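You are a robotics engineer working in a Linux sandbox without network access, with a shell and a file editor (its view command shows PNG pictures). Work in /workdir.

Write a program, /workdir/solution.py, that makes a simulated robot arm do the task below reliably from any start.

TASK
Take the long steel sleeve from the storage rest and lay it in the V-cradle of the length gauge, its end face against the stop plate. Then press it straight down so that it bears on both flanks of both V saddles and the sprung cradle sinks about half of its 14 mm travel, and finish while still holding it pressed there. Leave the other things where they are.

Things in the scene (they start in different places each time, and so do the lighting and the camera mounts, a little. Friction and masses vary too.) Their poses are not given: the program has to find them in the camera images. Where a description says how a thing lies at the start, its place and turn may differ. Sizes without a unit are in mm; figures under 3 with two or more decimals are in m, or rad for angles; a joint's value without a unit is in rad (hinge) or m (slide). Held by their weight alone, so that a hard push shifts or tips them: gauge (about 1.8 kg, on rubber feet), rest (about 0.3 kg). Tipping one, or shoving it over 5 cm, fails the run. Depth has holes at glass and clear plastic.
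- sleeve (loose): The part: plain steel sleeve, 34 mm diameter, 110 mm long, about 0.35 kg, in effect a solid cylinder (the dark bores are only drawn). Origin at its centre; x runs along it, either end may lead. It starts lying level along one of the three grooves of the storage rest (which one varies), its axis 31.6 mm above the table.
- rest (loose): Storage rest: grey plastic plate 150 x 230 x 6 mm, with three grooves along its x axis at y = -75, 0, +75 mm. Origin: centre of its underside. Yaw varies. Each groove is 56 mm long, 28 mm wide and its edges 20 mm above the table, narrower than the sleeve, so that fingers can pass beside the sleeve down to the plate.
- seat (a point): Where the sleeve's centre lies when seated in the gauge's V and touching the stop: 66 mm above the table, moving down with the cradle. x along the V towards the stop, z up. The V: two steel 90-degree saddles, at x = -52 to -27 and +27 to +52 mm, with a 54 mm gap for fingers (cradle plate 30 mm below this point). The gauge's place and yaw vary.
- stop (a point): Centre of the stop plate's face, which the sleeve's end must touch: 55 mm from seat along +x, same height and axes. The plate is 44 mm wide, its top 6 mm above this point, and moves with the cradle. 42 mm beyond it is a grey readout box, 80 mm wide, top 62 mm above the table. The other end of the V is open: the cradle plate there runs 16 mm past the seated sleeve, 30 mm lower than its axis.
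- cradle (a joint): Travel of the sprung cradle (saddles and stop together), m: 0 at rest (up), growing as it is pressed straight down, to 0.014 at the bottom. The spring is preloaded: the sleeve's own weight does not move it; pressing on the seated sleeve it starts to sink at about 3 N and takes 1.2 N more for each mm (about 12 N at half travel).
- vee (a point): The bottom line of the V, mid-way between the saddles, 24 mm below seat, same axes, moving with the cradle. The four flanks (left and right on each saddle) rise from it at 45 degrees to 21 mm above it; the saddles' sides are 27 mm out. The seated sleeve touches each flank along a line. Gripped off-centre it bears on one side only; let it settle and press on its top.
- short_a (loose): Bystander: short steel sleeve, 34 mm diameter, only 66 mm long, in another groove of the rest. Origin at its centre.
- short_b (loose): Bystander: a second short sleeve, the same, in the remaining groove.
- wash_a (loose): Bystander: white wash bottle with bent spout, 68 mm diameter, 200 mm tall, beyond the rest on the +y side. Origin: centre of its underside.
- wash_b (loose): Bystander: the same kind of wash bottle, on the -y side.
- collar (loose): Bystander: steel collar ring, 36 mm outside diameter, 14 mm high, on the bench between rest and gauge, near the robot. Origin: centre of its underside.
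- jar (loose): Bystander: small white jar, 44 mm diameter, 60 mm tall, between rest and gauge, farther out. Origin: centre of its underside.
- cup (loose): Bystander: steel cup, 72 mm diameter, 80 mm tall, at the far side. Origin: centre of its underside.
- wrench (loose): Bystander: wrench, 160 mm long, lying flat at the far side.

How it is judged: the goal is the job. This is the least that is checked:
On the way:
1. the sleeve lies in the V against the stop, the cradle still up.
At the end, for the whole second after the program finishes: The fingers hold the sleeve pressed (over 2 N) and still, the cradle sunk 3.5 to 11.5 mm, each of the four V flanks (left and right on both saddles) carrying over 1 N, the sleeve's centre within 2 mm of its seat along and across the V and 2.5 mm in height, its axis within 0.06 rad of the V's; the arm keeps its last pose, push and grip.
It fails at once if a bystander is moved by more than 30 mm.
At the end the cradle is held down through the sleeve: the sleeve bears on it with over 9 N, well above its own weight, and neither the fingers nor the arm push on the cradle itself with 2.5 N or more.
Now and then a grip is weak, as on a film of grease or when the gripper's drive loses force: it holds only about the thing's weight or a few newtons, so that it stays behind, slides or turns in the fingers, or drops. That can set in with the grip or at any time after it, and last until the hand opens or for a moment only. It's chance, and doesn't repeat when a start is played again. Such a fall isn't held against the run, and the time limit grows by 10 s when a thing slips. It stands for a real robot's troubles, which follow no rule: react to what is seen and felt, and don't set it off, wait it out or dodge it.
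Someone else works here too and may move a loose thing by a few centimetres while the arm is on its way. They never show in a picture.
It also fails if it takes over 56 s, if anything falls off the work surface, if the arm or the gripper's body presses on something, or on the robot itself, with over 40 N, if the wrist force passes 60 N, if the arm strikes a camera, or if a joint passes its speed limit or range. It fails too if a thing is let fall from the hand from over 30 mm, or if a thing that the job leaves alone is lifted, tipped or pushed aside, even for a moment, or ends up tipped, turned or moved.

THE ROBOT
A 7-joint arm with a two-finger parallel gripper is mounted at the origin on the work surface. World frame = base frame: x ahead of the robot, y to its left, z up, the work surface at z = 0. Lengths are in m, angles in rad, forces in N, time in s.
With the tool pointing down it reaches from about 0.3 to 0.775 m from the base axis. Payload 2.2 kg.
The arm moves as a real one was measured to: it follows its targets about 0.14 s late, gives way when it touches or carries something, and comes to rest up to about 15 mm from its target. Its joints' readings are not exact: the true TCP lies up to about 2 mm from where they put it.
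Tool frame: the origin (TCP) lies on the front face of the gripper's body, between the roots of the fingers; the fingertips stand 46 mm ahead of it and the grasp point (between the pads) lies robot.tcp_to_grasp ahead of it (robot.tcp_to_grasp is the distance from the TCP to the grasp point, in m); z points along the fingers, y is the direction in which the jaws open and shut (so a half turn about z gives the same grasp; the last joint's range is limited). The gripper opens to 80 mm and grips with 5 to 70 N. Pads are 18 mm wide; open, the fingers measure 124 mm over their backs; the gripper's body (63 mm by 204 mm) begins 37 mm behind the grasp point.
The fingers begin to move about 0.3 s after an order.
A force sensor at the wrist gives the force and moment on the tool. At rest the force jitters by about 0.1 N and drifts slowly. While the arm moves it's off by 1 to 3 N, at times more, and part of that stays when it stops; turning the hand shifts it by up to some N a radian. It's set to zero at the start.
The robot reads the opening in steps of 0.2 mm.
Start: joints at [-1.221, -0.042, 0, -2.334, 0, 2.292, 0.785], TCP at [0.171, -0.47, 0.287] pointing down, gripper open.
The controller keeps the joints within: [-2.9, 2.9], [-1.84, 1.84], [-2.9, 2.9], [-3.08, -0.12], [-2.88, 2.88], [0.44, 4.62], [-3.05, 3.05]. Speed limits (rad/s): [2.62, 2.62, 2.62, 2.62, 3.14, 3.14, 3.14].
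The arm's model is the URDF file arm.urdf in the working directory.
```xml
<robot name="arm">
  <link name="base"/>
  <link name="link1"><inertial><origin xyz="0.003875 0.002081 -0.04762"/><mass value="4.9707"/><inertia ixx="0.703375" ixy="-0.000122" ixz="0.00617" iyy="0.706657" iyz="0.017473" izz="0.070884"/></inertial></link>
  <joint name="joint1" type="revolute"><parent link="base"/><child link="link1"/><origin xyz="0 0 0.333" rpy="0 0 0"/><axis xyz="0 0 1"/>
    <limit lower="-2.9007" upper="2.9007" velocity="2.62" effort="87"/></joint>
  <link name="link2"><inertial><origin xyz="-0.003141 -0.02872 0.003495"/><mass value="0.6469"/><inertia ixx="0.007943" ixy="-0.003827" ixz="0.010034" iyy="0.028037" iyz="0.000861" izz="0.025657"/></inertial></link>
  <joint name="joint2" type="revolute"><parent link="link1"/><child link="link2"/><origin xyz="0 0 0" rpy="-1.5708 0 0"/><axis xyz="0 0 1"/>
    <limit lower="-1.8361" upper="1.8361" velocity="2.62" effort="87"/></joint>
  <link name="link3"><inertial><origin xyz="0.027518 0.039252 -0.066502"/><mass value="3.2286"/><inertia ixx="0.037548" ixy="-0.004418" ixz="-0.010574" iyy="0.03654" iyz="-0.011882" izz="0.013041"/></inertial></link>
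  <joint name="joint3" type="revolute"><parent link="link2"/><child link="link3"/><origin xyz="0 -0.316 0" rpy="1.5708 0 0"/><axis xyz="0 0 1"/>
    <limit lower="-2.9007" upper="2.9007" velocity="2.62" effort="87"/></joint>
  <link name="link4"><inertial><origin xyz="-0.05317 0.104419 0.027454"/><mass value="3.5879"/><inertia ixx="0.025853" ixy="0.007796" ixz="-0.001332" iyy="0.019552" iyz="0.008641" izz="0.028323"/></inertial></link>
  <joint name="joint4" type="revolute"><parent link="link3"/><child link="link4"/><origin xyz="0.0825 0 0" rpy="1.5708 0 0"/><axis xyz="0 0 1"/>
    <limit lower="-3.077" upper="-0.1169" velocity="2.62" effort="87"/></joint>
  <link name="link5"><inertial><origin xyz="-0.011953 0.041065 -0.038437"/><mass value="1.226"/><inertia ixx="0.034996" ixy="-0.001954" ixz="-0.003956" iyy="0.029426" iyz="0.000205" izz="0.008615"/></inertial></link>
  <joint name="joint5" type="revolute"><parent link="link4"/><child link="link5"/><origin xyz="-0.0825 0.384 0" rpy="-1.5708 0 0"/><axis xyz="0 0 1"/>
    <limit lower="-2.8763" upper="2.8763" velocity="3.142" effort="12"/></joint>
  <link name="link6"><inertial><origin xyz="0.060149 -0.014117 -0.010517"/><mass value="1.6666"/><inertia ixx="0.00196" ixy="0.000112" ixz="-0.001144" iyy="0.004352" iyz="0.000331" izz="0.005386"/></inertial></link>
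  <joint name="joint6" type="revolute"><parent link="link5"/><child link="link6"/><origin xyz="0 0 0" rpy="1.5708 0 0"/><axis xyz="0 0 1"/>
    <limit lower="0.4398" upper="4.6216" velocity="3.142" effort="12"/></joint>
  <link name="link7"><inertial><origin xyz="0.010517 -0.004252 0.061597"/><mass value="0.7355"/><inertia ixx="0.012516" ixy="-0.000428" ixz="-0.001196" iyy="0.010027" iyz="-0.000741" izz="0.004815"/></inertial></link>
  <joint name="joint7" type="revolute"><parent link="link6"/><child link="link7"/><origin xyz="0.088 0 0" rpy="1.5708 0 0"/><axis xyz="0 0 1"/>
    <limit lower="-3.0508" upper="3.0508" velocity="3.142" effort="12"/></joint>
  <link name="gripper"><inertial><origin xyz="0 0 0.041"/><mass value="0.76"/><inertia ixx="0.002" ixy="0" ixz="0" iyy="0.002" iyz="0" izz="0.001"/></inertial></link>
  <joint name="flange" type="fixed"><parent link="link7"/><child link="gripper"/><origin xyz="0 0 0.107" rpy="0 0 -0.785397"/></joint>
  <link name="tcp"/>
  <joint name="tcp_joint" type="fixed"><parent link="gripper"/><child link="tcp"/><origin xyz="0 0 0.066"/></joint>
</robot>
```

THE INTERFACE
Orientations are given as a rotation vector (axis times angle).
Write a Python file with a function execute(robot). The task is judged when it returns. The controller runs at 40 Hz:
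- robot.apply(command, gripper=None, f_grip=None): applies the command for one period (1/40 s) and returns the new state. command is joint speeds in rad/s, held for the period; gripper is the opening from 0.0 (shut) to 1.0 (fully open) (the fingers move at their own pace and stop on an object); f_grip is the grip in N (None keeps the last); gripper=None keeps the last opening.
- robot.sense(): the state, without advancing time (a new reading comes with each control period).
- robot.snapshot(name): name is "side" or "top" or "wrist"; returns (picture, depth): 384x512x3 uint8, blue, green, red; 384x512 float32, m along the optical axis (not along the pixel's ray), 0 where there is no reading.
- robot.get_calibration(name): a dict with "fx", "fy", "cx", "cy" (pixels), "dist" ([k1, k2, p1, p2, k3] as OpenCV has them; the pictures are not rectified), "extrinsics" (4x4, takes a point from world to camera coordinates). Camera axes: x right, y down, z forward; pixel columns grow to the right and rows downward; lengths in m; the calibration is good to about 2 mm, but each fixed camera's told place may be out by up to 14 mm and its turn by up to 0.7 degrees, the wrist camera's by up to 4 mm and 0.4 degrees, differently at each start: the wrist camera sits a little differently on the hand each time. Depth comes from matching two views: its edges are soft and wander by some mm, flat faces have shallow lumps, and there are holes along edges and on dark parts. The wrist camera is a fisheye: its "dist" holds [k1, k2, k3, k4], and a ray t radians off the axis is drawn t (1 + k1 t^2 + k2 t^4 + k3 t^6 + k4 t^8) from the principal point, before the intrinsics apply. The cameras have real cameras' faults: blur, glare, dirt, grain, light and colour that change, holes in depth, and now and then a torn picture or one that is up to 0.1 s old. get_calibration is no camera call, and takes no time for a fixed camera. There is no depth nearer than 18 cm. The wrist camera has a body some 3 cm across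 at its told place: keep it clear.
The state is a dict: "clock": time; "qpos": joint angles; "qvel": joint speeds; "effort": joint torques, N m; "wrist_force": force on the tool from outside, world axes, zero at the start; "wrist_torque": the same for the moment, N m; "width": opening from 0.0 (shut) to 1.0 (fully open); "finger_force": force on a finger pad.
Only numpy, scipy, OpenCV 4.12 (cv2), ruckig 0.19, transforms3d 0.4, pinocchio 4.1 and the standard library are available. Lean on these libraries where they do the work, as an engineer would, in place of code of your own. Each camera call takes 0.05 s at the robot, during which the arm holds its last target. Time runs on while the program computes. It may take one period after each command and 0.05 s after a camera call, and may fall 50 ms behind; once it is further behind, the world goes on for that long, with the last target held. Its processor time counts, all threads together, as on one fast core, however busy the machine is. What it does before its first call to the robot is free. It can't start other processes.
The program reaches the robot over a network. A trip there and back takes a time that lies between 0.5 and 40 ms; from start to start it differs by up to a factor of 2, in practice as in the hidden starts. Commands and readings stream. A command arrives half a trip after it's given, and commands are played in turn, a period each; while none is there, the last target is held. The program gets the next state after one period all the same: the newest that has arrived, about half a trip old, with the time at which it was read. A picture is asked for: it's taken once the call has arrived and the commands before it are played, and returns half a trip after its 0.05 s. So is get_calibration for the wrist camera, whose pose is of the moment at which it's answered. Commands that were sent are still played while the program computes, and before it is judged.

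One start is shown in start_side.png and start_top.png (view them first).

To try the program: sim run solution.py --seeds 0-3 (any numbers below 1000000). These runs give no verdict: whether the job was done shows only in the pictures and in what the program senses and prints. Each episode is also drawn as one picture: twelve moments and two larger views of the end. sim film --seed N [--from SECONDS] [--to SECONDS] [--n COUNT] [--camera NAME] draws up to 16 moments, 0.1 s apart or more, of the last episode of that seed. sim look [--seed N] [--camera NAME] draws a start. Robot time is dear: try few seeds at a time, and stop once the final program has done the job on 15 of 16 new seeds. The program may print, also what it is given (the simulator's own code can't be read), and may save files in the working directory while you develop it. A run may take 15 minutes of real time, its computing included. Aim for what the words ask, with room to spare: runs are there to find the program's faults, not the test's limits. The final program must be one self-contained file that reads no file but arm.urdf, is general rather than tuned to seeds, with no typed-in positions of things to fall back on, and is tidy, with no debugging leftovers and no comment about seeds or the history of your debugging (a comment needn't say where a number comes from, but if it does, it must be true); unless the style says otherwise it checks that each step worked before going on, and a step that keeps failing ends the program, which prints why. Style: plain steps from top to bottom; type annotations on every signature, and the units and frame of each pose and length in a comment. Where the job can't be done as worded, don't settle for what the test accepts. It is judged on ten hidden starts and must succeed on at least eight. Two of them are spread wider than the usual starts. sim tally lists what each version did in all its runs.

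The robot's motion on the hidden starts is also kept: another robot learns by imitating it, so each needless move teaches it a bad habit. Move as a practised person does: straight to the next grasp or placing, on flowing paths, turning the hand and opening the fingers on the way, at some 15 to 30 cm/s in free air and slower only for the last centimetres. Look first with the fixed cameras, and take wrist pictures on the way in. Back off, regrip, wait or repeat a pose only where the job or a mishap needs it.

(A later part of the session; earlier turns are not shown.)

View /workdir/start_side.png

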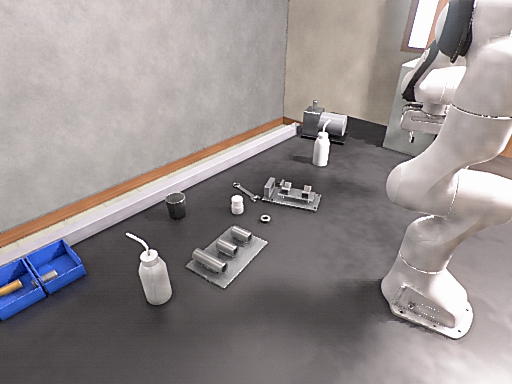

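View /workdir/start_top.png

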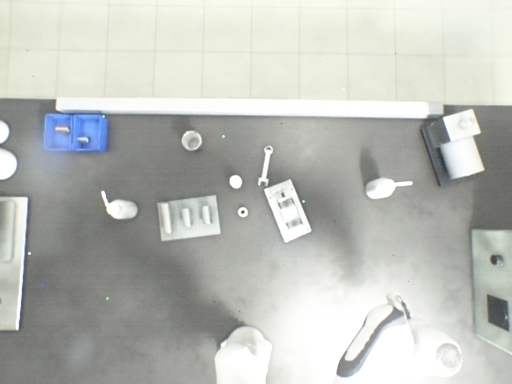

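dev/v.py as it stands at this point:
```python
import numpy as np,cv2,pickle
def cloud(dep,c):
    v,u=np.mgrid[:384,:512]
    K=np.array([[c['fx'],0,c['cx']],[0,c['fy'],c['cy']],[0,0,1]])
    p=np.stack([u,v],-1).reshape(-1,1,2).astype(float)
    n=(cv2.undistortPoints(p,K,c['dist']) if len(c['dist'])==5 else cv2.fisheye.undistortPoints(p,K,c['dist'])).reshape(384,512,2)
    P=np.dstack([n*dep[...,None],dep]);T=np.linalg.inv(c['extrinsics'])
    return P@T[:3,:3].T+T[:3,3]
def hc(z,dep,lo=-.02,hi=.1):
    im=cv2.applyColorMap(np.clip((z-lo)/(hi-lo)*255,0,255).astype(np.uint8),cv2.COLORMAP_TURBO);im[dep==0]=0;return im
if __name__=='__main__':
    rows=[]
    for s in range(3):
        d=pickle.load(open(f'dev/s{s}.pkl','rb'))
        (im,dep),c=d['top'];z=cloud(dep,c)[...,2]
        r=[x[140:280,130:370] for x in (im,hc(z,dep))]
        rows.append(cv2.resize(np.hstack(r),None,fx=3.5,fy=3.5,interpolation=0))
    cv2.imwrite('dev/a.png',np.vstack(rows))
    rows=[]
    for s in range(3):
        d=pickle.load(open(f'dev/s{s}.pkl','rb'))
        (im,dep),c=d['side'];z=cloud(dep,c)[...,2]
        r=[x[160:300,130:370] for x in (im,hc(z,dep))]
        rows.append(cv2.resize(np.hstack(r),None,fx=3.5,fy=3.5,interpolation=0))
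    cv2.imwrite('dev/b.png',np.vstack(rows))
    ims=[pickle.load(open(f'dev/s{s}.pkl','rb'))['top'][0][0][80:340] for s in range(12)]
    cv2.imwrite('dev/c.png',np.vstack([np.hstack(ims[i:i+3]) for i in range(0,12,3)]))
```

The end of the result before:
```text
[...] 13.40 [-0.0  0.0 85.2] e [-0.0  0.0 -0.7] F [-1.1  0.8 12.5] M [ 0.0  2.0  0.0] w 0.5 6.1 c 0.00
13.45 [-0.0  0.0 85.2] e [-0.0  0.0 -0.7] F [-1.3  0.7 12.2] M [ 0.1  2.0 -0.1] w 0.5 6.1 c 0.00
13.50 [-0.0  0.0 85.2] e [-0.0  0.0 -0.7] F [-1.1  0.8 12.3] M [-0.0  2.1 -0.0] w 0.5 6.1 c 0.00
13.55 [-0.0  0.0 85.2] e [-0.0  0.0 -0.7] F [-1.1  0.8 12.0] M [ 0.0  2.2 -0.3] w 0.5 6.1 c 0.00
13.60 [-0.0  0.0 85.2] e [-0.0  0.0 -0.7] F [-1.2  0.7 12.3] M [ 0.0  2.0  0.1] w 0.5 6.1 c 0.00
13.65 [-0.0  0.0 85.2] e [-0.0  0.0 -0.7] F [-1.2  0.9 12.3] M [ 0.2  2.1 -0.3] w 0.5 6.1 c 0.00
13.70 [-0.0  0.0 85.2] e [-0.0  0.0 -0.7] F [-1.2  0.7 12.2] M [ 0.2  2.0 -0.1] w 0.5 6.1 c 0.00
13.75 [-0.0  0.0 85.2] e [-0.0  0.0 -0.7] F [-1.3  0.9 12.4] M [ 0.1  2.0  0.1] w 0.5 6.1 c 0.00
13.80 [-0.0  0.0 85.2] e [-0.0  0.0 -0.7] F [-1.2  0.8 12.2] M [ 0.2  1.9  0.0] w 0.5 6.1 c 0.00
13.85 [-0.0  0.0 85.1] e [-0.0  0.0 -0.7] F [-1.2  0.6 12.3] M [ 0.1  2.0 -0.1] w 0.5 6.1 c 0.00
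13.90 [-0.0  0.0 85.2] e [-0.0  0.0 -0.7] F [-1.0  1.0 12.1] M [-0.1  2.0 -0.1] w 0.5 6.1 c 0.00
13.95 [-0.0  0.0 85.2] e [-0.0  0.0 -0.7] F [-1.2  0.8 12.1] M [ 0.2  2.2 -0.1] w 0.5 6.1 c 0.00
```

```bash
cd /workdir; cat > dev/v3.py <<'E'
import sys;sys.path.insert(0,'dev')
from v import *
L,P,C=pickle.load(open('dev/r2.pkl','rb'))
r=[P[2][1][0],hc(P[2][1][1],P[2][1][1],.15,.35),P[3][1][0]]
rows=[np.hstack([x[110:280,170:370] for x in r])]
for s in (1,2):
    d=pickle.load(open(f'dev/s{s}.pkl','rb'));(im,dep),c=d['side'];d2=d['side2'][1]
    rows.append(np.hstack([x[160:290,170:370] for x in (hc(cloud(dep,c)[...,2],dep),hc(cloud(d2,c)[...,2],d2),hc(d2-dep,dep*d2,-.03,.03))]))
cv2.imwrite('dev/a.png',cv2.resize(np.vstack(rows),None,fx=3,fy=3,interpolation=0))
E
python3 dev/v3.py
```

View /workdir/dev/a.png

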